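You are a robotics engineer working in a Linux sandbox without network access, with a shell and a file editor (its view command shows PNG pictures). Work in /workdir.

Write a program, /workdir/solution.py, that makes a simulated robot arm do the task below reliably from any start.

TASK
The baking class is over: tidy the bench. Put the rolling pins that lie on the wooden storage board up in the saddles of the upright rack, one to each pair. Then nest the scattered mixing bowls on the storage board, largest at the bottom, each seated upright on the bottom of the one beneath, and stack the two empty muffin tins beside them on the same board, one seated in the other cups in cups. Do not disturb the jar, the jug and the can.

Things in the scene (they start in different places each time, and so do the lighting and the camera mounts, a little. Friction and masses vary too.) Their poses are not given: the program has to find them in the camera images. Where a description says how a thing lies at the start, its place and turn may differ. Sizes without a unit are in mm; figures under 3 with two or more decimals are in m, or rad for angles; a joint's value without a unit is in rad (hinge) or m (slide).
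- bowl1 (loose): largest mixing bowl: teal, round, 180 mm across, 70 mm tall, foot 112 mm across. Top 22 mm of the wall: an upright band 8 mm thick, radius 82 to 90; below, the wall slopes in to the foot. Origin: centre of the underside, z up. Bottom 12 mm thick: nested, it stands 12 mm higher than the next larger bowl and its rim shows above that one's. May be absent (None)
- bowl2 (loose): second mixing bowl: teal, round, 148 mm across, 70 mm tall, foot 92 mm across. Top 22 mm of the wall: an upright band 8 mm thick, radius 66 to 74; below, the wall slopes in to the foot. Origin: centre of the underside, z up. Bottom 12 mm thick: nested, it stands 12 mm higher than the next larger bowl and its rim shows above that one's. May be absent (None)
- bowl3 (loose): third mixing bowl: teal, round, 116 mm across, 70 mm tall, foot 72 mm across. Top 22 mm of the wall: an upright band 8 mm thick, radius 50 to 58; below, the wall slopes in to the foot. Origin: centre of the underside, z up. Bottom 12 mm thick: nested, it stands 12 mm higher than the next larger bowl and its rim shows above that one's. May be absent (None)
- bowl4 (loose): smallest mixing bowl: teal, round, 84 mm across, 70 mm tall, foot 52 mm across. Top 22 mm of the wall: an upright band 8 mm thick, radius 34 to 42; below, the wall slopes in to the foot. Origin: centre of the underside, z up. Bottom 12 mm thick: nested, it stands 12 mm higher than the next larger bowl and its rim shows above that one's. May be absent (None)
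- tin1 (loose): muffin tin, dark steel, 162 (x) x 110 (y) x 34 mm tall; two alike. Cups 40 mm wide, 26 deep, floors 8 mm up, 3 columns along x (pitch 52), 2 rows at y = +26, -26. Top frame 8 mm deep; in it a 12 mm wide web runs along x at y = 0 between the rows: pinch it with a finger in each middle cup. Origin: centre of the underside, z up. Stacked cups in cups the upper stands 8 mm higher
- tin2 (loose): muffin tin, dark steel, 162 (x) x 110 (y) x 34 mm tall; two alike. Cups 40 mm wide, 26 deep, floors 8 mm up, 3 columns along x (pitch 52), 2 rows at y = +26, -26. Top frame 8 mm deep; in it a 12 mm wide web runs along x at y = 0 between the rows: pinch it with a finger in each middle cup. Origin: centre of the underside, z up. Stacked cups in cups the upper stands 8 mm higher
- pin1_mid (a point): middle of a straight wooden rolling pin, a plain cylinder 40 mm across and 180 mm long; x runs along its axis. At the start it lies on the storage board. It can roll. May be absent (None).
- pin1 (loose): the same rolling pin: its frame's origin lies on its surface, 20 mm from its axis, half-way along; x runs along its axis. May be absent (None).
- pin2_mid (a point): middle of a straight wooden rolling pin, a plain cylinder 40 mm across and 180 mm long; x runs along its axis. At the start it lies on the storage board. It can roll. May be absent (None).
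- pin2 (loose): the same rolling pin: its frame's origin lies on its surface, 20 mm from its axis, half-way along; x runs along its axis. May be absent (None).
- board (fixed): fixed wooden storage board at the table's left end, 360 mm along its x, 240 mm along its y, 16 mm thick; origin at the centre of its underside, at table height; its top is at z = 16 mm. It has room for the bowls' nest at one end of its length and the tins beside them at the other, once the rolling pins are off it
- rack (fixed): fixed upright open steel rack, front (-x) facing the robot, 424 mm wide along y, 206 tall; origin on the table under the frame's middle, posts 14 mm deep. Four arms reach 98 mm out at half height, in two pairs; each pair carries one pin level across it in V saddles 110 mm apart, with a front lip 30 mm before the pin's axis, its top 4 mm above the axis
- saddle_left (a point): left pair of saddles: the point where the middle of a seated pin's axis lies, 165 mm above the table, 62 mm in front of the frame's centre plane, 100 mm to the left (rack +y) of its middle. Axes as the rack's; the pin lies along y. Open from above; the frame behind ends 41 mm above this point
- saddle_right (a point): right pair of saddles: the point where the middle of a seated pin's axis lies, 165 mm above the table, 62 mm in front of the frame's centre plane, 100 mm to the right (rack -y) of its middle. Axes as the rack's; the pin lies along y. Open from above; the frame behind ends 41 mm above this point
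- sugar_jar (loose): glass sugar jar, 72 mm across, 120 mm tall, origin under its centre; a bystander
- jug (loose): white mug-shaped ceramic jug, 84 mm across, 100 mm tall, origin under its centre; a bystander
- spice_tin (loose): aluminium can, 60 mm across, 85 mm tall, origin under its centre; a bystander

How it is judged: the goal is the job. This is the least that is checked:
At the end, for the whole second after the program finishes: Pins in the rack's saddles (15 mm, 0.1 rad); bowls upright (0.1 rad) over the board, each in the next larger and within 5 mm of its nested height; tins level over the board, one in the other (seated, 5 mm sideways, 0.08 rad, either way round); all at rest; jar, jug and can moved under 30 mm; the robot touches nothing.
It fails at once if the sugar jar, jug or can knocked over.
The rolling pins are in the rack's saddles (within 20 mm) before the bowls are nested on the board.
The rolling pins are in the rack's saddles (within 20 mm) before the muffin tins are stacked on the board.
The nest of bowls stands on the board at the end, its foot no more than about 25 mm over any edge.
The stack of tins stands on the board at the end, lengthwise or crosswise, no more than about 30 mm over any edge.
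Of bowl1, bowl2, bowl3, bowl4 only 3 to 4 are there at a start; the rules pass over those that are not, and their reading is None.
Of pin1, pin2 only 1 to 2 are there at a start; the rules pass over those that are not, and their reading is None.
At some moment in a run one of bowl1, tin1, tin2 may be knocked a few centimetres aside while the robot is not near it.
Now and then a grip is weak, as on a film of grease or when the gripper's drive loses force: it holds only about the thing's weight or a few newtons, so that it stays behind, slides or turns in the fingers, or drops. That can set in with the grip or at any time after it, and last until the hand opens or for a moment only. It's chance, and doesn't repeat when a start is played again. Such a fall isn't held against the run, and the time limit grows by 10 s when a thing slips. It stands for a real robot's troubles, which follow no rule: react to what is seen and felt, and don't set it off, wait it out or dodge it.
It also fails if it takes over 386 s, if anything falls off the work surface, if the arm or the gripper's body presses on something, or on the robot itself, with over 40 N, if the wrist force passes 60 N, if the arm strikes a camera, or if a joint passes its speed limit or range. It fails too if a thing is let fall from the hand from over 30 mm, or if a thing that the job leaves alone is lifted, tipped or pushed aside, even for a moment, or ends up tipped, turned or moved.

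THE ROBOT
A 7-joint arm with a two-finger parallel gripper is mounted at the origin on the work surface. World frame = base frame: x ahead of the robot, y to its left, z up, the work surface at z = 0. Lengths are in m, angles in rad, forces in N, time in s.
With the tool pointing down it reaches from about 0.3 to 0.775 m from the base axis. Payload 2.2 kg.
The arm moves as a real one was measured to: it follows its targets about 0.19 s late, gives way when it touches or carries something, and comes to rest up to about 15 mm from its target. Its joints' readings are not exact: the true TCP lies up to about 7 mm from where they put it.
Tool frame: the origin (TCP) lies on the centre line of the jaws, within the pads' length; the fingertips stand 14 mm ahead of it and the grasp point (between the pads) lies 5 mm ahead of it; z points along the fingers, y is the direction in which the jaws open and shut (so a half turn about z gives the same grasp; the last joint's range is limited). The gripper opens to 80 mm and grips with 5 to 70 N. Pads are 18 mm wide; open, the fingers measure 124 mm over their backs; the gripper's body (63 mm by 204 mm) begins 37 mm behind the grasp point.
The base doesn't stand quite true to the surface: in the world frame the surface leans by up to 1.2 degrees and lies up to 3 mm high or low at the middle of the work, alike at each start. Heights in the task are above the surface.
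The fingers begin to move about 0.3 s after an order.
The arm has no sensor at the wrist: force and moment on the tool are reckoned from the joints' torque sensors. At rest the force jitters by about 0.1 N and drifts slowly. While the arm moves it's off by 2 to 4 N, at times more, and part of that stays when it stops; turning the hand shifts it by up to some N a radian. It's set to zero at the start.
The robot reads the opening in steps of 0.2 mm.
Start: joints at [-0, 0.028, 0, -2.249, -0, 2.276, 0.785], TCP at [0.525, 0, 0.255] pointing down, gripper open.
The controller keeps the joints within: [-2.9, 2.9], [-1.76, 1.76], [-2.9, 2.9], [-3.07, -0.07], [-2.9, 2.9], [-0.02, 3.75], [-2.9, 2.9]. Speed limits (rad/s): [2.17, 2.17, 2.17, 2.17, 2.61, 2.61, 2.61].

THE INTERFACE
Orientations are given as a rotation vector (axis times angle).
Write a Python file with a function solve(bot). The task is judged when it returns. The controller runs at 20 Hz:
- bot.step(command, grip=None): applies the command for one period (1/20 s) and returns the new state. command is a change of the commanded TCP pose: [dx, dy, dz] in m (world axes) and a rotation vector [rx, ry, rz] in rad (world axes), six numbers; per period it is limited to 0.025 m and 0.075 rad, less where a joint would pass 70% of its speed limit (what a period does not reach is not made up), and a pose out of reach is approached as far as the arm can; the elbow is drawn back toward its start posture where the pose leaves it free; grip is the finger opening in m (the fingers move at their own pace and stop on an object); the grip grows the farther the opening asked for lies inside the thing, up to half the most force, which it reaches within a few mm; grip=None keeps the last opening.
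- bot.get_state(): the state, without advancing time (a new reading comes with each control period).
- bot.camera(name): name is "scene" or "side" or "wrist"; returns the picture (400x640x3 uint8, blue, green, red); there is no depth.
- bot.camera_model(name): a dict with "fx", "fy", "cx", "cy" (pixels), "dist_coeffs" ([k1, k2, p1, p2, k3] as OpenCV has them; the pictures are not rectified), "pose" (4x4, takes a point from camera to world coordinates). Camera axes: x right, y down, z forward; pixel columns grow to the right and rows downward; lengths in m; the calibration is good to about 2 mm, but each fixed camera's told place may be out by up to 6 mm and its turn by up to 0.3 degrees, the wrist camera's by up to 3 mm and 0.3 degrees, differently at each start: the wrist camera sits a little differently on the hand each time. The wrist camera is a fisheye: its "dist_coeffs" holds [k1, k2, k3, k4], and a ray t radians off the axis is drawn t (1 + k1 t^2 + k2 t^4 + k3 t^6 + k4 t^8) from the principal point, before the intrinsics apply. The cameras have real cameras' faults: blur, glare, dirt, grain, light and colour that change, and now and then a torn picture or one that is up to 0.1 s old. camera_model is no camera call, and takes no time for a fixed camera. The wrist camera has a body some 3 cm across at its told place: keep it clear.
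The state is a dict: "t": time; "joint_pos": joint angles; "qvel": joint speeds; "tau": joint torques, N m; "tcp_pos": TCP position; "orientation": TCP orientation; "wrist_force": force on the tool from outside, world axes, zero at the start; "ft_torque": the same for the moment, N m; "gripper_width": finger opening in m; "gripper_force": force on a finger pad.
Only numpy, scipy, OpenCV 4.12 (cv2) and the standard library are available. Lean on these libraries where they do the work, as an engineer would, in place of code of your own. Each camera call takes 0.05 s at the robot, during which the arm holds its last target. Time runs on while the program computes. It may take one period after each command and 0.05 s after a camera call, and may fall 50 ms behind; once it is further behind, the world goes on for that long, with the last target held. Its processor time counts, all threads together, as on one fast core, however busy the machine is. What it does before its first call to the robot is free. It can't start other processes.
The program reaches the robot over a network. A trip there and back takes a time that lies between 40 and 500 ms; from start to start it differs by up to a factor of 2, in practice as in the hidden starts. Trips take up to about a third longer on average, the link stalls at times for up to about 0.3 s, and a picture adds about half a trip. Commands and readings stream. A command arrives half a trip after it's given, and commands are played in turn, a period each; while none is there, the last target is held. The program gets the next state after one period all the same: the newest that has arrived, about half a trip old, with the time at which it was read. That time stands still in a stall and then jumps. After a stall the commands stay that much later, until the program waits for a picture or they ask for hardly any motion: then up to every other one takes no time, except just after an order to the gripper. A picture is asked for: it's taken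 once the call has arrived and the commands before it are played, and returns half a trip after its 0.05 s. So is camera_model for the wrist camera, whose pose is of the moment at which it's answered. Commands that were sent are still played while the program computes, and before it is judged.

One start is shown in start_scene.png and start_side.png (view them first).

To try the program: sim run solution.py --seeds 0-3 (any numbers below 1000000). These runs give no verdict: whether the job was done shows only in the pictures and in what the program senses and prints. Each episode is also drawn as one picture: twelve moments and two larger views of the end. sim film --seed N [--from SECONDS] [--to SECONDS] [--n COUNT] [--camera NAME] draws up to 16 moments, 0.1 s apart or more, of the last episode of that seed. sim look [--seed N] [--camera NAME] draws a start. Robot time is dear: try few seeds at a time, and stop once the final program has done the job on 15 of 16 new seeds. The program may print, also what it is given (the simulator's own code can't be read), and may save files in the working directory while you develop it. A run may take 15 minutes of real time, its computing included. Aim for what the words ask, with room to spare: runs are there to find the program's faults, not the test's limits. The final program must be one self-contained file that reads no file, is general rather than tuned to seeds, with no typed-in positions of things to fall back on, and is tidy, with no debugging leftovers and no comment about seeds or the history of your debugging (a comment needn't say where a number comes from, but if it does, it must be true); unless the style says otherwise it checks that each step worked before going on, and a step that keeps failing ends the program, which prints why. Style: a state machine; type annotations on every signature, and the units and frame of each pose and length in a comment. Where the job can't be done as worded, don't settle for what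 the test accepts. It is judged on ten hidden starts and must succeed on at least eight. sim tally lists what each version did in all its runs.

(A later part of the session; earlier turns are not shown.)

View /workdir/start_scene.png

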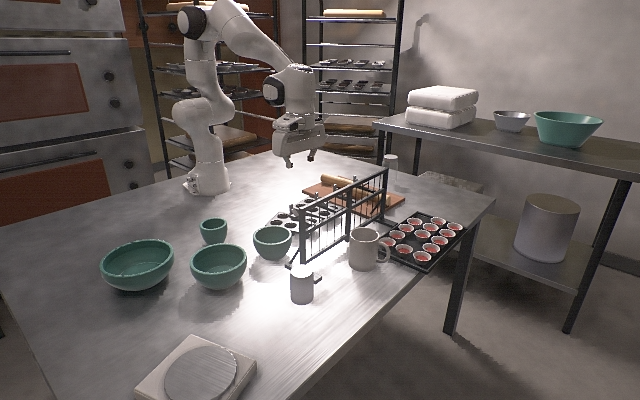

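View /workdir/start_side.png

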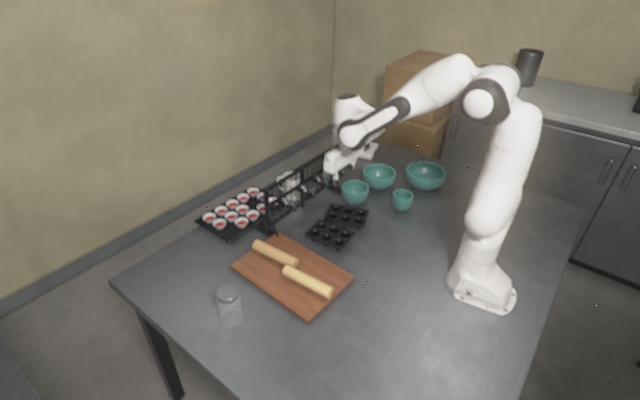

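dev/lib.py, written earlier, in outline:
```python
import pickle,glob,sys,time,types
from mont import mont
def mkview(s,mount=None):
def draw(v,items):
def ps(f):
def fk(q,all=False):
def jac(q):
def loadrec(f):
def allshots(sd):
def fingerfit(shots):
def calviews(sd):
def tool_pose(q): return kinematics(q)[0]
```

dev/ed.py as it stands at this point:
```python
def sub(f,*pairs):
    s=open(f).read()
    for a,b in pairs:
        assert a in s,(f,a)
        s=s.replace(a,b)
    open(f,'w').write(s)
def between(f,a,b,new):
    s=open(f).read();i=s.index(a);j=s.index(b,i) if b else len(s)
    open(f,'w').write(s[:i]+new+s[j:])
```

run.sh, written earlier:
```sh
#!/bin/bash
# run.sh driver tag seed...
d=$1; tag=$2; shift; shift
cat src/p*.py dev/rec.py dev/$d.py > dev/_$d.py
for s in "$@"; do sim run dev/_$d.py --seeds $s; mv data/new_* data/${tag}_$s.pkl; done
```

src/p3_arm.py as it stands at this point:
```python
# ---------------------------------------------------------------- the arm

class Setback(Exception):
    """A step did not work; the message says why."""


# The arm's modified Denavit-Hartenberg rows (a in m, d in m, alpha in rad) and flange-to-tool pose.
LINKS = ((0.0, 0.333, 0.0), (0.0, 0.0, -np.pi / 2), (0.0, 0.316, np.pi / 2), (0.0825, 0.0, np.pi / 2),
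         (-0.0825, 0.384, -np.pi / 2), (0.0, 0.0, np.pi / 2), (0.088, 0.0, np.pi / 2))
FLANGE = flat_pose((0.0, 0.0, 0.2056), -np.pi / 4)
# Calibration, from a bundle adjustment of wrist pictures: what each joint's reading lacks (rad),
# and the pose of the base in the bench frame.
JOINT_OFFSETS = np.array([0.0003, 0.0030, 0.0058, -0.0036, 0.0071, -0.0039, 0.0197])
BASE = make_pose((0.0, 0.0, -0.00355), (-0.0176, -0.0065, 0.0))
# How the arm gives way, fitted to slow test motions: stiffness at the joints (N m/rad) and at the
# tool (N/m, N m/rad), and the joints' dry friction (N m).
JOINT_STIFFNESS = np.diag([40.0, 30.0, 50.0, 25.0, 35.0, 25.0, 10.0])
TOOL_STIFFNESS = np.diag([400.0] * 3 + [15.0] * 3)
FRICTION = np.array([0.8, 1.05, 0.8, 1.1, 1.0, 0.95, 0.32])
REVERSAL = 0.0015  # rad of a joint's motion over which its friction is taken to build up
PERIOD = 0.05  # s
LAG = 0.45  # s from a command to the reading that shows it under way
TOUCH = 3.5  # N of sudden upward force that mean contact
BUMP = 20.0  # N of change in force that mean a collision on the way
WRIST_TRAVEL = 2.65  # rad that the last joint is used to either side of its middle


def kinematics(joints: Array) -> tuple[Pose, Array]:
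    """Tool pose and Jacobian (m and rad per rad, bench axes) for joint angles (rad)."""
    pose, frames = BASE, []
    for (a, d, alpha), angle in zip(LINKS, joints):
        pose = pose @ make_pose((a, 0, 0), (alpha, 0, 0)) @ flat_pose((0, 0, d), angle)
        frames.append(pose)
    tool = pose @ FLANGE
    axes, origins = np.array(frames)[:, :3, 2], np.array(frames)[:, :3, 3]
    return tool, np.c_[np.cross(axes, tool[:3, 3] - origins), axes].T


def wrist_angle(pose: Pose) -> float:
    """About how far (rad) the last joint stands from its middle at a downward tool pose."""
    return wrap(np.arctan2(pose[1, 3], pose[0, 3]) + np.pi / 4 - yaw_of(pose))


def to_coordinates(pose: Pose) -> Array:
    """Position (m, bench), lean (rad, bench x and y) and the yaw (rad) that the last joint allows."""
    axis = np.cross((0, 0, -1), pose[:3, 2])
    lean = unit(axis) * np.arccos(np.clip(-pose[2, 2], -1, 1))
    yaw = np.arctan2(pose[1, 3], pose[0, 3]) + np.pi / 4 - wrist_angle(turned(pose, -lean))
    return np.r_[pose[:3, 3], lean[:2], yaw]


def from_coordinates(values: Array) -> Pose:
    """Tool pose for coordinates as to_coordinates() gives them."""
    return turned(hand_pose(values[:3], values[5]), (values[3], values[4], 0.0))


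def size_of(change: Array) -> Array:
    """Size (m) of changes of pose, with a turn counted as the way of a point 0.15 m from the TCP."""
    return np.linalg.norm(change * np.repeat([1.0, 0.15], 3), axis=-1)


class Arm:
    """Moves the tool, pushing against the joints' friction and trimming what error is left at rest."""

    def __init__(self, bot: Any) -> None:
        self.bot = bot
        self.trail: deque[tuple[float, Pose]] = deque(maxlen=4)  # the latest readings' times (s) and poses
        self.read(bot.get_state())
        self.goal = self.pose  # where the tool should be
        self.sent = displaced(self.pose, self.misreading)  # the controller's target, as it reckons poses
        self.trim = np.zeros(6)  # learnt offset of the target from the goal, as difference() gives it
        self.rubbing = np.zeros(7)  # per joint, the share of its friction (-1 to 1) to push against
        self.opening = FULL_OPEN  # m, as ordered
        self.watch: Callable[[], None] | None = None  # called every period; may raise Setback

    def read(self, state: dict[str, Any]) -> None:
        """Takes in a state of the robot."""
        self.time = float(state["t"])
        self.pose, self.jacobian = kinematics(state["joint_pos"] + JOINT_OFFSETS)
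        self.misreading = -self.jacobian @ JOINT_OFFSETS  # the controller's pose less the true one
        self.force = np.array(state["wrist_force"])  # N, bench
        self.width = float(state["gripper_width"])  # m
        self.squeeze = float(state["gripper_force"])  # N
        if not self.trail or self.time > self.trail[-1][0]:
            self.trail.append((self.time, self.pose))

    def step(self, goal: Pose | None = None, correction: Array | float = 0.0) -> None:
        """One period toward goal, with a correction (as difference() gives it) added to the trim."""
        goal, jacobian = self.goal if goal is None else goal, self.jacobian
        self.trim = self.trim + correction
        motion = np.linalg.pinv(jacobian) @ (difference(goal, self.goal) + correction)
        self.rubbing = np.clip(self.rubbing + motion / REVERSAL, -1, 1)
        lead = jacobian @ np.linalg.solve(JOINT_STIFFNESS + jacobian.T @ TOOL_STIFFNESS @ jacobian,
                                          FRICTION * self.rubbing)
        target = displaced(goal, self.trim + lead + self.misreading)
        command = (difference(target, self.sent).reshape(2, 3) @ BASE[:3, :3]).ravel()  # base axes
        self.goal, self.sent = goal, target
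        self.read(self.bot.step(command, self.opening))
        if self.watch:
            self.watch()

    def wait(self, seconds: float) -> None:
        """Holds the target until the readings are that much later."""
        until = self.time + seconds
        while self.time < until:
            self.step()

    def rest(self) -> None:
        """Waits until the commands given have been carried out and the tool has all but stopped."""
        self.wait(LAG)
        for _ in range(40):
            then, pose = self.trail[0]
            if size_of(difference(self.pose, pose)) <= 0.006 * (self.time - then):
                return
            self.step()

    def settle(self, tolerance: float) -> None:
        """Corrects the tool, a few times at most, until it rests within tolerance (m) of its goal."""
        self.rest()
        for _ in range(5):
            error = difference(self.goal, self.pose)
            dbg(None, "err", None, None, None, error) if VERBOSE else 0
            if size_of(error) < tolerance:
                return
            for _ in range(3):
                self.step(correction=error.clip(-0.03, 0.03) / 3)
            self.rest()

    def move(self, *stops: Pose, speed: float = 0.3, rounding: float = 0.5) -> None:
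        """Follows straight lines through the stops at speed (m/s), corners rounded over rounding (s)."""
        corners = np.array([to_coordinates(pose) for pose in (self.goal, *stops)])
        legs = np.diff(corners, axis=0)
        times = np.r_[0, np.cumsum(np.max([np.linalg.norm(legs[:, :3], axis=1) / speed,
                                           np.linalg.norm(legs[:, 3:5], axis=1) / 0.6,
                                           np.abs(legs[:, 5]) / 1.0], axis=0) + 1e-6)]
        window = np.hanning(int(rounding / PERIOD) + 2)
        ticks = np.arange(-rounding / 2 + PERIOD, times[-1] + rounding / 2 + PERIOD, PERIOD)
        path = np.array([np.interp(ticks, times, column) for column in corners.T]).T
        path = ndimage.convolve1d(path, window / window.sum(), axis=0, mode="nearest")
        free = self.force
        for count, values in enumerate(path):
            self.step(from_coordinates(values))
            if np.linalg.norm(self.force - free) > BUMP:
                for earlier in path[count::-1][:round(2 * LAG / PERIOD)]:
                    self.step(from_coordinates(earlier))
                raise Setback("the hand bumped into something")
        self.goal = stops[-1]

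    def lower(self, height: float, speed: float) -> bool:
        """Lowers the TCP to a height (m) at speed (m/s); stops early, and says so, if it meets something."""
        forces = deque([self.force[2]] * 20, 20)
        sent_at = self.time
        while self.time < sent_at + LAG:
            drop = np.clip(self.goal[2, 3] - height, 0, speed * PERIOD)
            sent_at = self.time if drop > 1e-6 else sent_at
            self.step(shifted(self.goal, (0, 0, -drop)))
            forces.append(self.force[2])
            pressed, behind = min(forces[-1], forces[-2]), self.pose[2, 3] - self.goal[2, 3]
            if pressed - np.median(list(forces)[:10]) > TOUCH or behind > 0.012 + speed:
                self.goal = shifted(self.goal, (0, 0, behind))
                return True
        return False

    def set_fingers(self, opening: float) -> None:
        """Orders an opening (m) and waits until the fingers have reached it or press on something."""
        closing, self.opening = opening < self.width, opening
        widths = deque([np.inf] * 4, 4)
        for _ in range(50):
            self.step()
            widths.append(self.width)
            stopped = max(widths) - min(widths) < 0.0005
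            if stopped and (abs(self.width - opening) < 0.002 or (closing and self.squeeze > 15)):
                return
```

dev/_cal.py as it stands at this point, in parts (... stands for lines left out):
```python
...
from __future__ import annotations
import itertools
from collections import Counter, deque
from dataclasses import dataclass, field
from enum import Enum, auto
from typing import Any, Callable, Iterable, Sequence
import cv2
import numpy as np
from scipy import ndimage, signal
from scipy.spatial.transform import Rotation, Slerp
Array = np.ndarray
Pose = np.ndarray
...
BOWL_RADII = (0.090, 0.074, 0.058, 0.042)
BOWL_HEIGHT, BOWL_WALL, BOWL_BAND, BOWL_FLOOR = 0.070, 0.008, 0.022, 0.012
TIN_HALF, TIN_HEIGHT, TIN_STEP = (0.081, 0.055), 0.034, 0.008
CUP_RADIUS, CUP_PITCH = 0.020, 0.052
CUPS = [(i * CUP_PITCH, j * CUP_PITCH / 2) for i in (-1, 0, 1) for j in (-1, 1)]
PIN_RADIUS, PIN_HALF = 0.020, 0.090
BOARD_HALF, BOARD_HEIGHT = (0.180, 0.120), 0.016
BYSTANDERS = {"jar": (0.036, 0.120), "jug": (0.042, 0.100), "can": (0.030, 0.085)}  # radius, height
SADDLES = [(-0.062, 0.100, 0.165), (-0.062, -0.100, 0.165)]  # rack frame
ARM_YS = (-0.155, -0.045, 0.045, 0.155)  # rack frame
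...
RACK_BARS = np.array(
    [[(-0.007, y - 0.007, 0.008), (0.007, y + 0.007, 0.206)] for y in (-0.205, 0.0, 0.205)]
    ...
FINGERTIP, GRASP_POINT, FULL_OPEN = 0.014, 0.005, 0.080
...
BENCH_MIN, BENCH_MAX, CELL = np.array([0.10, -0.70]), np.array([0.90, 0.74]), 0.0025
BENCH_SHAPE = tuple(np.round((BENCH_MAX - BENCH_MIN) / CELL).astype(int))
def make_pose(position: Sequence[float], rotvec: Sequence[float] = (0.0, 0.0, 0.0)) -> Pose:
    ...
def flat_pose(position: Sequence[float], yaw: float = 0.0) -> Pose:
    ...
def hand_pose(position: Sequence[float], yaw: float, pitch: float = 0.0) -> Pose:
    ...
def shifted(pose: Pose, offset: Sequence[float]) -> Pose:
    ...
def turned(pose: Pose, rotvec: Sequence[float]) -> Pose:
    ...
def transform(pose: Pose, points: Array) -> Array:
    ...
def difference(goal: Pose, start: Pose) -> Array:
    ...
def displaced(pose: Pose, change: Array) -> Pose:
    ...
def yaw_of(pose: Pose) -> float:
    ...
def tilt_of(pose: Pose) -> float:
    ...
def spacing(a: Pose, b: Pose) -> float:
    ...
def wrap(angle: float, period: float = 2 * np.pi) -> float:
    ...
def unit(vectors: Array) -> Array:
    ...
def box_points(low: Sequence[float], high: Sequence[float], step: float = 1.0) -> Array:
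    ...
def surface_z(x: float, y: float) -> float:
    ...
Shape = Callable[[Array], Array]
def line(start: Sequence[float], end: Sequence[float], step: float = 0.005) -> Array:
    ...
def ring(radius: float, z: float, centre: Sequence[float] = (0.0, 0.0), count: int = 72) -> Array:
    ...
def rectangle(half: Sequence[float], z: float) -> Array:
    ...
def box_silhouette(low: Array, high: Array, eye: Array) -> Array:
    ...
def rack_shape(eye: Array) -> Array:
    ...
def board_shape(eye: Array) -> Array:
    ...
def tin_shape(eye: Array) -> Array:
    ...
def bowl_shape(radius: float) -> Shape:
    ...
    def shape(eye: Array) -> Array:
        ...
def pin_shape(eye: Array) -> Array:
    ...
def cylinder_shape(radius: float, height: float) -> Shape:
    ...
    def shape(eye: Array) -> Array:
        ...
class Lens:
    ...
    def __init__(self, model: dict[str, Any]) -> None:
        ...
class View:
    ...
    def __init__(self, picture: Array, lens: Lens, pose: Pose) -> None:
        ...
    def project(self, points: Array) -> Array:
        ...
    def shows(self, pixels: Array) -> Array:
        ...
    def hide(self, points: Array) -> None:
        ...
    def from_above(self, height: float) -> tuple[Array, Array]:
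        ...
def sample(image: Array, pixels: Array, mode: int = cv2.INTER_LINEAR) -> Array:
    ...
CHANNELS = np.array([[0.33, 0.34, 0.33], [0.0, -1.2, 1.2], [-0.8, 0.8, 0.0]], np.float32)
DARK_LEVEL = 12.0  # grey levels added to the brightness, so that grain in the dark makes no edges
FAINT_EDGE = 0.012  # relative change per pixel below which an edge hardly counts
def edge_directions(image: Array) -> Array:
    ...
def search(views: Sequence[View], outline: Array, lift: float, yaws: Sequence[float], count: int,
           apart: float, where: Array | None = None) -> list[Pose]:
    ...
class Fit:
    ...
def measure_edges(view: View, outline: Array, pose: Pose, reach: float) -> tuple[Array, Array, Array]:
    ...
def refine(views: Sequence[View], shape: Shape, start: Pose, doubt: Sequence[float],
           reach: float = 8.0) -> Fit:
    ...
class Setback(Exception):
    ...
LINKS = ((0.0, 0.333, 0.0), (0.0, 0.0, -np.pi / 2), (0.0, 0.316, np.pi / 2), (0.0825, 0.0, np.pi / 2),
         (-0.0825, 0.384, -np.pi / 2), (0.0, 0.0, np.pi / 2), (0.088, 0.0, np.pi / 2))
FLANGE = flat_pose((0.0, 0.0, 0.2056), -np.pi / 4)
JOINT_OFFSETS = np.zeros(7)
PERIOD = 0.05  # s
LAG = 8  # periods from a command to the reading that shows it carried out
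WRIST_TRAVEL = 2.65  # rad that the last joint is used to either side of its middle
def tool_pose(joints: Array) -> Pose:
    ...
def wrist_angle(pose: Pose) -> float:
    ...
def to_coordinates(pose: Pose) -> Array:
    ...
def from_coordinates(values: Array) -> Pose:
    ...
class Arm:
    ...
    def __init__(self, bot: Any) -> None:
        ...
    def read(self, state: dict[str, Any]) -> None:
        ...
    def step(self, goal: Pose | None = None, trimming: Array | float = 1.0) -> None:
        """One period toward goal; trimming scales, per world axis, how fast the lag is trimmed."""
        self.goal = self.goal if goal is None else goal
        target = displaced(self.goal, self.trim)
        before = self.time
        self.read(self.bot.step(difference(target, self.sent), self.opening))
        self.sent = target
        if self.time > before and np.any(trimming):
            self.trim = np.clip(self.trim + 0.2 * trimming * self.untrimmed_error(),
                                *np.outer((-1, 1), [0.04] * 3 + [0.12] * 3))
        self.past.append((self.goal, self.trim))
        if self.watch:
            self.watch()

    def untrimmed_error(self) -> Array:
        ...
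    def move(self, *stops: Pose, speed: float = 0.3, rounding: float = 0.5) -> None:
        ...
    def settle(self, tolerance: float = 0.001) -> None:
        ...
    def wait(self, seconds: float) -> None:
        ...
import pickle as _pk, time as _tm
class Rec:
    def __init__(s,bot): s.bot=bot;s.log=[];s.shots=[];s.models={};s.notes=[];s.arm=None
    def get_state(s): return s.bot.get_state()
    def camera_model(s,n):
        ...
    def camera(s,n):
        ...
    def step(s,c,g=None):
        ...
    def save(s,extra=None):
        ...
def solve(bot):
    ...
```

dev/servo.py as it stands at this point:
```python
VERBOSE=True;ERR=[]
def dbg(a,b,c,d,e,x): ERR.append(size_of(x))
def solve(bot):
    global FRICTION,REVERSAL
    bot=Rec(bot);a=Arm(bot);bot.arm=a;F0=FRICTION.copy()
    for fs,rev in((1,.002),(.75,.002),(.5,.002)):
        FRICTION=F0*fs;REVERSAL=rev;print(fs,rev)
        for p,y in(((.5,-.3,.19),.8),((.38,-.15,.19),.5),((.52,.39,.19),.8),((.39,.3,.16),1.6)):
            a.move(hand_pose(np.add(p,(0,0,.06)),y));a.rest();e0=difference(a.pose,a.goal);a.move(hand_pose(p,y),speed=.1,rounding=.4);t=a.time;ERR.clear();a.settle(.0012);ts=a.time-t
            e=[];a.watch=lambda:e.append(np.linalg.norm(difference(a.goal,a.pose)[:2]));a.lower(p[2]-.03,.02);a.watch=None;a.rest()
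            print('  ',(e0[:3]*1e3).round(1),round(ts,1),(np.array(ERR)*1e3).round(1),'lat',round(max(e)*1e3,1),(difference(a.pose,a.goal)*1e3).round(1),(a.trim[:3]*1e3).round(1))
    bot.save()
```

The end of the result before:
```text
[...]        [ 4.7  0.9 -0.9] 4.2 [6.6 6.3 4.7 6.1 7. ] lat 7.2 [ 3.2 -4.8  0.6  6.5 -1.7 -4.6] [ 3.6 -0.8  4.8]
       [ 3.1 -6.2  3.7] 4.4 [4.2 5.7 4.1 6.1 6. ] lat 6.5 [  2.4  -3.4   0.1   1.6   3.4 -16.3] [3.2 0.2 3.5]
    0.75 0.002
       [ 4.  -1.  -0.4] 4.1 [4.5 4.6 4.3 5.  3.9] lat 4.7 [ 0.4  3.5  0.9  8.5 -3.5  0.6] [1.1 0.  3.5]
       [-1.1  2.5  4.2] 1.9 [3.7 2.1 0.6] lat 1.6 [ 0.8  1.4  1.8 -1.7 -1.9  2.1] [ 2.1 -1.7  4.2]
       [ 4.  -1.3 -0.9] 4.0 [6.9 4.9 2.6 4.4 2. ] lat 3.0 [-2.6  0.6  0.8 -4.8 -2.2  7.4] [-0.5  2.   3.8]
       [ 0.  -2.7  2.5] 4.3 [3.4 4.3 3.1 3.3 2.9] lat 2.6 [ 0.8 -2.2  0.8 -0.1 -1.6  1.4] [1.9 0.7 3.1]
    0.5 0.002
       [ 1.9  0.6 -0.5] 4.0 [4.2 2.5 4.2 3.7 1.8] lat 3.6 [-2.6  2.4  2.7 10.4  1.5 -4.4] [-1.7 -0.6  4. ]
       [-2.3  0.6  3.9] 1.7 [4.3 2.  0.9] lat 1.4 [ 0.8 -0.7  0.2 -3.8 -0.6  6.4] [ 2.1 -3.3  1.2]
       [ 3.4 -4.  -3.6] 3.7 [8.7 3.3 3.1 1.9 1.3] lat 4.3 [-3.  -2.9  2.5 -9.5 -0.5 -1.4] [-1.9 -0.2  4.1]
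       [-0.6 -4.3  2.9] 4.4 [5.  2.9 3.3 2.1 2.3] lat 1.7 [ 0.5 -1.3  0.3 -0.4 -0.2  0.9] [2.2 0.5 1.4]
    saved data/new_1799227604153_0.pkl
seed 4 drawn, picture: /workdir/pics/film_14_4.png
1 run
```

```bash
cd /workdir; cat > dev/sv.py <<'E'
from lib import *
d=pickle.load(open(sys.argv[1],'rb'));L=d['log']
prev=None;run=0
for k in range(1,len(L)):
    ch=np.abs(L[k][0][1]-L[k-1][0][1]).max()>1e-9
    if ch and not run:
        s=L[k-1][2];P,J=kinematics(s['joint_pos']+JOINT_OFFSETS);e=difference(P,L[k-1][0][0]);az=np.arctan2(P[1,3],P[0,3]);Rz=flat_pose((0,0,0),az)[:3,:3]
        print(f"{s['t']:.1f}",((e.reshape(2,3)@Rz).ravel()*1e3).round(1),(np.linalg.pinv(J)@e*1e3).round(0),(s['qvel']*1e3).round(0),s['joint_pos'][[1,2,4]].round(2))
    run=ch
E
python3 dev/sv.py data/servo_4.pkl
```

```text
3.6 [-2.   0.4 -6.3 13.5 -0.7 -4.7] [ -6.   6.   5. -11.  19.  17. -11.] [-30.  -1.  31.   0.  -0.   1.   0.] [ 0.31 -0.08  0.06]
4.4 [  4.    0.3   5.7 -12.9   5.7   5.9] [  6.   3.  -3.  24. -17. -26.   9.] [-0.  1. -0.  1. -9. -4.  5.] [ 0.31 -0.07  0.02]
5.3 [-3.5 -2.3 -3.7  8.2 -7.2 -3.8] [ -7.  -5.   1. -21.  12.  23. -11.] [-11. -14.  22.  -3.  -1.  -1.  -0.] [ 0.3  -0.05  0.04]
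6.3 [ 2.7  3.9  1.7 -7.  11.7  4.7] [  7.   9.   0.  22. -10. -24.  10.] [ 0.  3.  1.  0. -9. -0.  7.] [ 0.31 -0.04  0.01]
7.5 [ -2.7  -3.8  -0.4   6.7 -13.4  -3.5] [ -8. -11.  -0. -21.  10.  24. -12.] [-1. -2.  4. -5.  0.  6.  0.] [ 0.29 -0.03  0.03]
14.1 [-0.5  5.1 -2.8 -2.2  3.7  2. ] [ 5.  6.  8. -1. -2.  4. 13.] [ 13.  -1. -13.  -1.  -1.   2.   1.] [-0.15  0.05  0.03]
14.9 [-0.7 -7.2  4.8  3.6 -2.8 -9.4] [ -8. -14. -11.  -1.   3. -11. -11.] [-0. -0. -1. -0.  0. -1.  0.] [-0.17  0.01  0.03]
15.7 [-0.2  6.7 -4.1  0.6  3.6  6.2] [ 8. 11.  8. -1.  3.  8.  8.] [-1. -2. -1. -0.  2.  2.  0.] [-0.14  0.03  0.03]
16.4 [ 1.9 -2.7  4.4 -4.4 -0.4  2.6] [ -4.  -5.  -2.   9.  -8. -14.  -2.] [-0.  1.  0.  0. -2. -3. -0.] [-0.16  0.01  0.01]
17.2 [-1.  -1.  -3.7  0.5 -1.3 -1.5] [-1.  6. -1. -6.  1. 14. -2.] [ 1. -1. -0. -0.  1.  4.  0.] [-0.15  0.01  0.02]
25.3 [ -0.4  -3.5  -2.6 -31.9   1.  -10. ] [ 16.   3. -16.  -1. -33.   2.  33.] [ 40.  -0. -44.  -0.  25.   4. -10.] [ 0.45  0.12 -0.1 ]
26.1 [ 0.9 -0.6  1.8 38.7 -5.7  7.8] [-24.  -1.  17.   1.  41.   2. -43.] [  0.   1.   1.  -1.  13.  -0. -12.] [0.44 0.11 0.  ]
26.8 [ 0.3  4.4  0.1 -7.7 -2.1  5. ] [  9.  -1.  -1.  -1. -10.   2.  10.] [  7.  -0. -26.   0.   0.   0.  -1.] [ 0.44  0.07 -0.04]
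27.6 [ 0.1 -5.9  0.2  7.8 -1.8 -5.5] [-11.  -0.   0.  -1.  10.   2. -12.] [-2. -0. -1.  0.  6.  0. -3.] [ 0.44  0.06 -0.01]
28.3 [-1.7  6.5  0.1 -4.5 12.1  6.7] [  9.   0.   2.   4.  -7. -16.   8.] [ -0.   0. -18.  -0.  -0.  -0.  -0.] [ 0.44  0.04 -0.02]
34.8 [-0.3 -4.  -1.  -4.8 -2.6  2.2] [-3.  1. -4. -3. -8.  7. -3.] [ 14.  -0. -14.   0.   1.   2.  -0.] [0.1  0.06 0.  ]
35.5 [  3.    2.3   3.5  11.4   6.5 -10.3] [ -0.   1.   3.  16.  18. -22.  -1.] [-0. -1.  0.  0.  5. -5.  0.] [0.1  0.06 0.03]
36.3 [-1.8 -0.7 -3.4 -3.8 -7.8  4.2] [  0.   1.  -1. -13.  -6.  22.  -0.] [10. -1. -7. -0.  1.  4.  1.] [0.1  0.04 0.01]
37.0 [ 3.6 -0.4  4.6  3.1  7.4 -5.1] [ -1.   1.  -0.  19.   4. -26.   0.] [ 1.  1. -1. -1.  3. -4.  0.] [0.1  0.04 0.02]
37.8 [ -4.8   1.7  -2.5  -3.2 -10.    6.5] [  3.  -9.   2. -24.  -5.  26.   1.] [  2. -12.  -7.   2.  -1.   1.   0.] [0.09 0.04 0.01]
45.8 [ 0.8  3.1 -2.  16.3  1.8  2.5] [ -6.   6.   8.   4.  21.  -1. -15.] [-62.   1.  62.   1.  -0.   6.  -0.] [ 0.31 -0.17  0.1 ]
46.6 [  1.7   1.3   2.4 -22.4  -4.2   0.2] [ 13.  -1.  -7.   4. -29.  -0.  27.] [-35.   0.  40.  -1. -15.   1.  11.] [ 0.3  -0.15  0.04]
47.3 [-0.3 -4.2 -0.3  3.2  1.  -6.7] [-6.  0. -2. -0.  5. -1. -5.] [-30.  -0.  40.   0.  -0.   0.   1.] [ 0.3  -0.1   0.05]
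48.0 [-0.3  4.8 -0.7  2.   2.   7. ] [ 4.  1.  4. -0.  1. -1. -0.] [-1.  0.  1. -1. -8. -1.  4.] [ 0.3  -0.08  0.04]
48.8 [ 0.  -3.7  0.7 -1.1 -0.8 -5.2] [-3. -1. -3. -0. -0. -0. -1.] [-9.  1. 16.  0. -7. -0. -0.] [ 0.3  -0.08  0.04]
55.2 [-1.2  3.3 -0.8  2.4  3.1  4. ] [ 5. -1.  3. -2.  5. -1. -0.] [ 11.   0. -11.   0.  -1.   1.   2.] [-0.16  0.04  0.03]
55.9 [-0.3 -2.   0.1 -1.1  0.7 -1.2] [-3. -1. -2. -0. -2. -1. -2.] [ 1.  1.  1. -1. -2. -0. -1.] [-0.16  0.03  0.02]
64.1 [ -1.3  -4.3  -1.6 -31.    3.1 -11.6] [ 14.  -0. -16.  -3. -31.  -1.  31.] [ 40.  -0. -44.   0.  25.   4. -15.] [ 0.45  0.12 -0.1 ]
64.8 [ 1.   0.9  0.9 30.2 -2.1  7. ] [-17.   2.  14.   4.  31.  -1. -32.] [  0.   1.   0.   0.  15.  -0. -12.] [ 0.45  0.11 -0.01]
65.6 [ 0.7  2.3 -0.3 -1.2  0.2  6.4] [ 3.  2.  1.  3. -3. -1. -1.] [ 15.  -0. -25.  -1.  -1.   0.   0.] [ 0.45  0.07 -0.03]
66.3 [ 0.3 -4.1  1.2 -7.3 -1.2 -2.3] [-1. -2. -5.  1. -7. -1.  2.] [ 1. -5. -2. -5.  1.  0. -0.] [ 0.44  0.06 -0.03]
67.0 [-0.8  0.7  0.2  6.2  1.3 -8.9] [-1. -2.  1. -2.  7. -1.  4.] [ 0.  0. -1. -0.  4.  2.  0.] [ 0.44  0.06 -0.01]
73.5 [-1.9 -0.1 -0.7 -8.9  3.7 15.5] [  2.  -2.  -1.  -4. -15.  -1.  -1.] [ 13.  -0. -13.   0.   1.   1.   0.] [ 0.1   0.06 -0.  ]
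74.2 [  2.1   0.2   2.1  11.   -4.7 -16.8] [-2. -1.  1.  4. 19. -1. -0.] [-0.  3. -2. -1.  0. -0. -0.] [0.1  0.05 0.03]
75.1 [-0.9  2.8 -0.6  2.5  2.4  0.8] [ 2. -0.  3. -2.  4. -1.  1.] [ 4.  0. -9.  0. -0. -1.  0.] [0.1  0.04 0.02]
75.9 [-1.  -2.8 -0.6 -0.2  2.3 -7.9] [-3. -0. -3. -2.  0. -1.  2.] [-0.  1.  1. -1. -1. -1.  1.] [0.1  0.03 0.02]
76.6 [ 0.6  2.3  0.6 -0.3 -0.8  9.8] [ 2. -0.  3.  2. -1. -1. -4.] [-0. -0.  0.  0.  0. -0. -5.] [0.1  0.03 0.02]
84.5 [-0.8  2.9 -1.1 16.1 -0.4  9. ] [ -6.  -1.   8.  -3.  19.   2. -21.] [-62.   1.  63.  -1.  -0.   6.   1.] [ 0.31 -0.18  0.11]
85.2 [  0.8   1.6   0.1 -11.4  -2.2   3. ] [  8.   1.  -3.   1. -15.   2.  12.] [-39.   1.  43.   2. -24.  -1.  21.] [ 0.31 -0.15  0.06]
85.9 [ 0.7 -3.9 -0.6 -2.3 -1.  -8.3] [-2.  3. -4.  2. -1.  2.  3.] [-36.   1.  42.  -0.   0.   1.   0.] [ 0.31 -0.11  0.05]
86.7 [ 0.9  3.5  0.1  6.5 -2.2  2. ] [ 0.  1.  4.  2.  8.  1. -3.] [-30.  -2.  26.   0.  -1.   1.  -0.] [ 0.31 -0.08  0.05]
87.4 [ 0.9 -1.1  0.5 -1.8 -2.4  6.4] [-1.  1. -0.  2. -2.  1. -6.] [-9.  0.  6.  0. -7. -0.  0.] [ 0.3  -0.07  0.04]
93.7 [-3.8  1.   1.2  1.3  8.6 -2. ] [  1. -11.   1.  -5.   3. -14.   2.] [ 11.   0. -10.  -2.   0.   2.   2.] [-0.17  0.04  0.03]
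94.3 [-0.8  0.1  1.6  2.2  0.4 -4.7] [ 0. -6. -1. -1.  4. -6.  1.] [ 4. 13. -7.  8. -0.  3. -1.] [-0.16  0.04  0.03]
102.4 [ -2.4  -5.8  -3.3 -31.4  10.6  -8.2] [ 12.   2. -16.  -2. -31.  -7.  26.] [ 41.   0. -45.  -1.  27.   5. -16.] [ 0.45  0.12 -0.1 ]
103.1 [ 0.2  0.8 -1.  19.5  3.4  5. ] [-11.   4.   9.   4.  20.  -4. -20.] [  0.   0.  -3.  -1.  17.   2. -14.] [ 0.45  0.11 -0.03]
103.8 [ 1.6  1.7  1.   6.3 -3.8  9.4] [ -3.   1.   5.   4.   5.   1. -12.] [ 19.  -1. -27.  -2.  -1.   0.   1.] [ 0.45  0.08 -0.02]
104.4 [ 1.4 -1.   0.6 -1.4 -3.   1.9] [-1.  2. -1.  3. -2.  1. -2.] [ 21.  -0. -23.  -1.  -0.   0.   5.] [ 0.45  0.06 -0.02]
105.0 [ 0.7 -0.7 -0.2 -4.4 -1.2  1. ] [ 2.  2. -2.  2. -5.  1.  2.] [ 11.   0. -11.  -1.   0.   0.   1.] [ 0.45  0.05 -0.02]
111.6 [-4.4 -1.1  1.  -8.   7.8 -4.3] [  1. -10.  -2.  -9. -13.  -9.  14.] [ 14.  -1. -13.   0.   0.   5.   1.] [ 0.09  0.06 -0.  ]
112.4 [-0.5  0.1  2.2  9.2  1.  -8.4] [-3. -6.  1. -0. 16. -7. -6.] [ 1.  7. -3.  2.  2.  2. -4.] [0.09 0.05 0.03]
113.3 [ 0.2  3.1 -0.4  8.4 -0.7 -1.9] [ 1.  1.  4. -0. 14.  1. -5.] [  7.   2. -10.  -1.   0.   2.  -0.] [0.1  0.04 0.03]
114.1 [ 0.6 -2.   0.   0.6 -1.6 -1.4] [-2.  1. -2.  1.  2.  2. -4.] [ 5.  1. -3.  1.  0.  0.  1.] [0.1  0.03 0.02]
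114.8 [ 0.6  1.9 -0.1  0.3 -1.4  7.1] [ 2.  1.  2.  1.  0.  2. -3.] [ 0.  0. -1.  0. -0.  0.  0.] [0.1  0.03 0.02]
```

```bash
cd /workdir; python3 - <<'E'
import sys;sys.path.insert(0,'dev')
from ed import *
sub('src/p3_arm.py',("np.array([0.8, 1.05, 0.8, 1.1, 1.0, 0.95, 0.32])","np.array([0.12, 0.8, 0.12, 0.85, 0.4, 0.7, 0.14])"),
("and the joints' dry friction (N m).","and as much of the joints' dry friction (N m) as can be pushed against\n# without overshoot."),
('''        lead = jacobian @ np.linalg.solve(JOINT_STIFFNESS + jacobian.T @ TOOL_STIFFNESS @ jacobian,
                                          FRICTION * self.rubbing)
        target = displaced(goal, self.trim + lead + self.misreading)''','''        target = displaced(goal, self.trim + self.lead(self.rubbing) + self.misreading)'''),
("        goal, jacobian = self.goal if goal is None else goal, self.jacobian\n","        goal = self.goal if goal is None else goal\n"),("np.linalg.pinv(jacobian) @","np.linalg.pinv(self.jacobian) @"),
('''    def step(self''','''    def lead(self, rubbing: Array) -> Array:
        """Offset of the target (as difference() gives it) that pushes against these shares of friction."""
        stiffness = JOINT_STIFFNESS + self.jacobian.T @ TOOL_STIFFNESS @ self.jacobian
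        return self.jacobian @ np.linalg.solve(stiffness, FRICTION * rubbing)

    def step(self'''),
('''        self.force = np.array(''','''        self.joints = np.array(state["joint_pos"])  # rad
        self.force = np.array('''),
('''        self.wait(LAG)
        for _ in range(40):
            then, pose = self.trail[0]
            if size_of(difference(self.pose, pose)) <= 0.006 * (self.time - then):
                return
            self.step()
''','''        self.wait(LAG - 0.1)
        joints = self.joints
        self.wait(0.1)
        for _ in range(40):
            then, pose = self.trail[0]
            if size_of(difference(self.pose, pose)) <= 0.005 * (self.time - then):
                break
            self.step()
        # A joint rubs against the way that it was last seen to move; the target stays as it is.
        rubbing = np.where(np.abs(self.joints - joints) > REVERSAL, np.sign(self.joints - joints), self.rubbing)
        self.trim, self.rubbing = self.trim + self.lead(self.rubbing - rubbing), rubbing
'''),("error.clip(-0.03, 0.03) / 3","0.3 * error.clip(-0.04, 0.04)"))
sub('dev/servo.py',("((1,.002),(.75,.002),(.5,.002))","((1,.002),(.7,.002))"),("((.39,.3,.16),1.6))","((.39,.3,.16),1.6),((.45,0,.13),3))"))
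E
dev/run.sh servo servo 4;python3 dev/sv.py data/servo_4.pkl
```

```text
seed 4: ran (90.75 s)
  peaks (forces smoothed over 0.04 s; joint_speed as a share of its limit): {'wrist_N': 1.67, 'joint_speed': 0.57}
  printed:
    1 0.002
       [ 1.7  0.2 -3.4] 3.8 [5.5 4.8 2.3 2.8 1.2] lat 2.7 [-2.6  0.4 -1.1  2.9 -0.2  0.9] [-1.5 -2.2  1.5]
       [-4.5 -1.8  2.3] 2.6 [4.4 4.  2.9 0.6] lat 1.2 [-1.1  0.5  0.9 -1.1 -2.8  1.2] [ 0.8 -0.7  3.4]
       [ 3.9 -1.6 -1.7] 2.6 [5.7 4.1 1.4 0.9] lat 3.1 [ -2.3  -2.    0.6 -10.3  -1.7   0.3] [-1.8  1.4  3.6]
       [-1.4 -3.1  2.3] 3.1 [3.6 3.  2.2 1.4 0.8] lat 1.0 [-0.6  0.2  1.2  3.3 -0.7 -2.1] [1.4 1.8 3.6]
       [1.3 3.  4.1] 4.6 [3.8 3.2 1.2 1.3 2.9] lat 2.8 [-3.1 -0.6  0.1  1.8  1.7 -2.3] [ 0.8 -0.8  2.5]
    0.7 0.002
       [ 0.8 -0.2 -0.2] 2.5 [2.8 3.2 1.9 0.9] lat 3.1 [-2.7  1.4  0.6 10.   4.3 -2.5] [-2.  -1.5  2.1]
       [-3.2 -1.6  2.2] 2.5 [4.2 1.4 1.3 0.7] lat 1.2 [ 0.6 -0.2  0.3 -0.9 -2.4  0.2] [ 2.3 -1.3  1.4]
       [ 4.6 -2.8 -3.4] 1.8 [7.7 1.3 0.6] lat 0.7 [-0.5 -0.4  2.7 -7.8 -5.  -1.4] [0.2 2.8 4.6]
       [ 1.3 -1.   3.1] 2.4 [1.7 1.6 1.5 0.8] lat 0.9 [-0.3  0.8 -0.3  1.7  1.  -2.1] [0.8 3.1 0.9]
       [ 1.2  5.3 -0.9] 3.7 [5.5 1.7 2.  1.7 1.5] lat 2.3 [-2.2 -0.7  1.7 -0.8  6.1  7.3] [ 1.2 -1.1  3. ]
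    saved data/new_1799227710099_0.pkl
seed 4 drawn, picture: /workdir/pics/film_15_4.png
1 run
2.1 [ 1.3  1.  -3.4 -1.6  4.2 -6.3] [ 2. 10.  0.  6. -0.  0.  9.] [-56.   0.  53.   1.  -0.  -0.  -0.] [ 0.23 -0.16  0.05]
3.6 [-2.1  0.6 -4.9  2.3  4.  -7.7] [ 0.  5.  1. -7.  4.  7.  5.] [-30.  -1.  31.   0.  -0.  -0.   0.] [ 0.31 -0.09  0.05]
4.4 [ 3.7  1.8  2.1  6.7 -3.3 -3.8] [-1.  5.  3. 13.  8. -5. -0.] [-10.   0.  10.  -1.  -1.  -2.  -1.] [ 0.31 -0.07  0.05]
5.3 [-1.8 -0.5 -1.2  0.1  0.6  3.9] [-1. -2.  0. -7.  0.  4. -5.] [-14.  -7.  17.  -3.  -6.  -1.  -0.] [ 0.3  -0.06  0.03]
6.1 [ 0.6  0.7  2.3  1.2 -1.7  7.8] [-1. -3.  2.  2.  1. -3. -7.] [-12.  -0.  11.  -1.  -6.  -1.  -0.] [ 0.3  -0.05  0.03]
7.0 [-0.2 -0.5 -0.7 -0.5  3.7  2.9] [-1.  2. -0.  2. -1. -4. -3.] [-9.  2. 10.  1. -4. -0.  5.] [ 0.31 -0.05  0.03]
12.8 [-2.8 -1.7 -2.8 -3.4  4.4  3. ] [-2.  1. -1. -7. -6.  4. -2.] [ 11.  -1. -11.   0.   0.   2.   1.] [-0.15  0.05  0.02]
13.5 [ 3.  -0.4  2.5 -2.1 -3.7  1.4] [-1.  1.  0.  8. -4. -4.  1.] [ 7. -0. -9. -0.  1. -1. -0.] [-0.15  0.04  0.02]
14.3 [-2.  -0.4 -1.8 -1.1  5.5  0.9] [-1.  1. -0. -4. -2. -1. -0.] [ 8.  1. -7.  0.  0.  2. -0.] [-0.15  0.03  0.02]
20.9 [  2.2  -3.6  -1.7 -19.6   3.1  -6.5] [  8.  10.  -9.  12. -21.  -6.  17.] [ 78.   0. -86.   6.  24.   0.   0.] [ 0.39  0.23 -0.11]
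22.4 [ -1.8  -2.8  -2.3 -21.5   2.8 -15.3] [ 11.  -1. -12.  -6. -21.   2.  29.] [ 40.   1. -43.   2.  25.   4. -16.] [ 0.45  0.12 -0.08]
23.2 [ 2.6 -1.5  2.3  1.  -7.6  7. ] [ -3.   1.   1.   6.   1.   3. -10.] [ 24.  -0. -28.  -0.  18.   1. -17.] [ 0.45  0.11 -0.05]
23.9 [ 0.2  0.5 -0.2 -2.4  1.6  7.9] [ 1.  2.  0.  2. -4. -2. -4.] [ 21.  -1. -24.   0.  11.  -1.   0.] [ 0.45  0.08 -0.04]
30.2 [-3.2  0.1 -1.  -3.5  7.2  1.5] [ 1. -3. -0. -6. -6. -4.  4.] [ 16.  -0. -15.  -0.  -0.   1.  -0.] [0.1  0.06 0.01]
30.9 [ 1.8 -0.3  2.1  4.8 -2.2 -6.5] [-2. -1.  0.  5.  8. -4. -2.] [ 7.  7. -9.  3.  1.  0.  1.] [0.1  0.06 0.02]
31.6 [-0.8  1.8 -0.6  3.9  1.9 -2.1] [ 1. -0.  2. -2.  6. -0. -0.] [  9.  -1. -11.  -1.   0.   1.   0.] [0.1  0.05 0.02]
32.2 [-0.8  0.2 -0.6  3.2  1.5 -5. ] [-0. -0.  0. -2.  6. -0.  0.] [ 5.  0. -8. -0. -0.  1.  0.] [0.1  0.04 0.02]
39.3 [-2.7  1.6 -1.  -6.4  7.9  7.2] [  4.  -2.  -0.  -4. -15.  -5.  10.] [-48.  -2.  46.   1.   0.   6.  -0.] [ 0.1  -0.14  0.04]
40.2 [ 2.3 -0.1  2.1 -2.4 -2.5  1.2] [ 1. -1. -1.  6. -6. -4.  4.] [-36.   1.  37.  -1.  -0.  -1.  -0.] [ 0.1  -0.11  0.05]
41.1 [-1.   0.2 -0.6  0.5  1.6  0.2] [ 0. -0.  0. -2.  1.  0. -1.] [-26.  -1.  24.  -0.   1.   1.   0.] [ 0.1  -0.08  0.05]
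41.7 [-1.   0.3 -0.6  1.9  1.4 -0.1] [-0. -0.  1. -2.  4.  0. -3.] [-19.   0.  18.   0.  -0.   0.  -0.] [ 0.1  -0.06  0.05]
42.6 [ 2.3  0.9  1.2  2.9 -4.4  0.7] [-0.  1.  2.  5.  6.  0. -4.] [-15.   4.  14.   1.   1.   1.  -1.] [ 0.1  -0.05  0.05]
43.4 [-0.5  0.  -0.8  3.8  1.5 -1.5] [-1.  2.  1. -1.  8.  0. -6.] [-10.   0.  11.   0.   0.  -0.   1.] [ 0.1  -0.04  0.05]
49.3 [ 0.8  0.2 -0.2  6.8 -9.4 11.8] [ -3.  -2.   2.  -5.   9.  12. -18.] [-78.   0.  78.   3.  -0.  -1.   7.] [ 0.22 -0.22  0.08]
50.8 [-0.9  0.3 -1.3 12.5 -1.1  8.6] [ -7.  -1.   6.  -5.  16.   5. -22.] [-41.  -0.  43.  -1.   0.   3.   1.] [ 0.3  -0.12  0.08]
51.6 [ 1.8  2.1  1.1  5.7 -6.8  0.9] [-1.  0.  3.  2.  7.  5. -4.] [-30.  -0.  29.   1. -15.   0.  11.] [ 0.3  -0.1   0.06]
52.2 [ 1.4 -0.5  0.8  0.2 -5.  -0.7] [-1.  1. -0.  2.  1.  4. -1.] [-25.  -0.  25.   1. -11.  -1.   8.] [ 0.3  -0.09  0.04]
58.7 [-3.5 -1.3 -0.9 -2.7 11.7 -0.2] [ -2.  -3.  -1.  -3.  -5. -12.   1.] [ 9. -1. -9.  1.  0.  1.  0.] [-0.16  0.04  0.02]
59.3 [-1.2 -0.5  0.4 -2.   2.4  1.6] [-1. -4.  0. -2. -3. -4.  0.] [ 8. -1. -9.  3.  1.  2.  0.] [-0.16  0.04  0.02]
60.0 [ 0.3 -0.3  1.2 -1.2  0.1  1.8] [-0. -2. -0.  2. -2. -4. -1.] [ 6.  4. -6.  1.  0.  1. -1.] [-0.16  0.03  0.02]
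66.6 [  2.   -5.   -3.4 -21.4  -2.2  -8.5] [  7.   8. -10.   4. -23.   6.  18.] [ 78.   0. -85.   5.  27.   0.   0.] [ 0.38  0.23 -0.11]
68.1 [ -0.9  -4.6  -3.2 -31.7   5.6 -13.3] [ 15.   4. -17.   0. -32.  -3.  33.] [ 41.  -0. -44.  -1.  26.   3. -13.] [ 0.45  0.12 -0.1 ]
68.9 [ 0.3 -0.8 -0.5 -0.8 -0.8  5.4] [-1.  1.  0.  0. -1.  2. -6.] [ 13.  -2. -21.   1.  16.   0. -16.] [ 0.45  0.11 -0.05]
69.5 [ 0.3  0.  -0.3 -0.8 -1.   2.5] [ 0.  1.  0.  0. -1.  1. -1.] [ 26.  -3. -27.  -0.  13.  -1.   1.] [ 0.45  0.09 -0.04]
75.2 [-0.8  0.1  1.2 -1.5  3.1  4.9] [ 0. -4.  0. -0. -2. -7. -2.] [ 9. -1. -8.  0. -0.  2.  0.] [0.1  0.07 0.01]
75.9 [-0.1 -0.3  1.5 -1.1 -0.2  2.2] [-0. -4. -0. -0. -1. -3. -1.] [  9.   0. -12.   1.  10.   5.  -0.] [0.1  0.06 0.01]
76.5 [ 0.1  0.   1.5  1.5 -1.1 -2. ] [-0. -3.  0. -0.  3. -2. -0.] [10.  3. -7.  0. 19.  4. -0.] [0.1  0.05 0.02]
77.2 [ 0.   0.7 -0.   2.  -0.3 -2.3] [ 0.  0.  1. -0.  3.  0.  1.] [12.  6. -9. -0. -1.  4. -0.] [0.1  0.05 0.02]
82.2 [  1.3   5.2  -0.9  15.6   3.2 -11.4] [ 5.  7.  3.  6. 28. -3. -2.] [-66.  -1.  69.   1.   1.  -2.  -5.] [-0.05 -0.22  0.03]
83.7 [-3.3  2.9 -2.5  0.1 14.6 -3. ] [  4.   3.   2.  -1.  -1. -11.  10.] [-44.  -1.  43.   0.   0.   1.  -1.] [ 0.1  -0.13  0.06]
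84.4 [-0.7 -0.1 -1.4  2.   2.2 -2.4] [-1.  3.  1. -1.  5.  1. -2.] [-34.   0.  35.   1.   0.   3.  -0.] [ 0.1  -0.1   0.06]
85.1 [ 1.2  1.4  0.5  4.1 -3.1 -0.1] [-0.  1.  3.  2.  9.  2. -5.] [-26.  -1.  26.  -0.  -0.  -0.  -1.] [ 0.1  -0.08  0.06]
85.7 [ 1.2  0.4  0.5  5.3 -3.1 -2.7] [-2.  1.  2.  2. 11.  1. -7.] [-23.  -0.  20.  -0.  -0.  -1.  -1.] [ 0.1  -0.07  0.06]
86.3 [ 1.2  0.1  0.5  2.9 -2.8  3. ] [-1.  1.  1.  2.  6.  1. -8.] [-17.  -1.  17.   0.  -6.   0.   1.] [ 0.1  -0.06  0.05]
```

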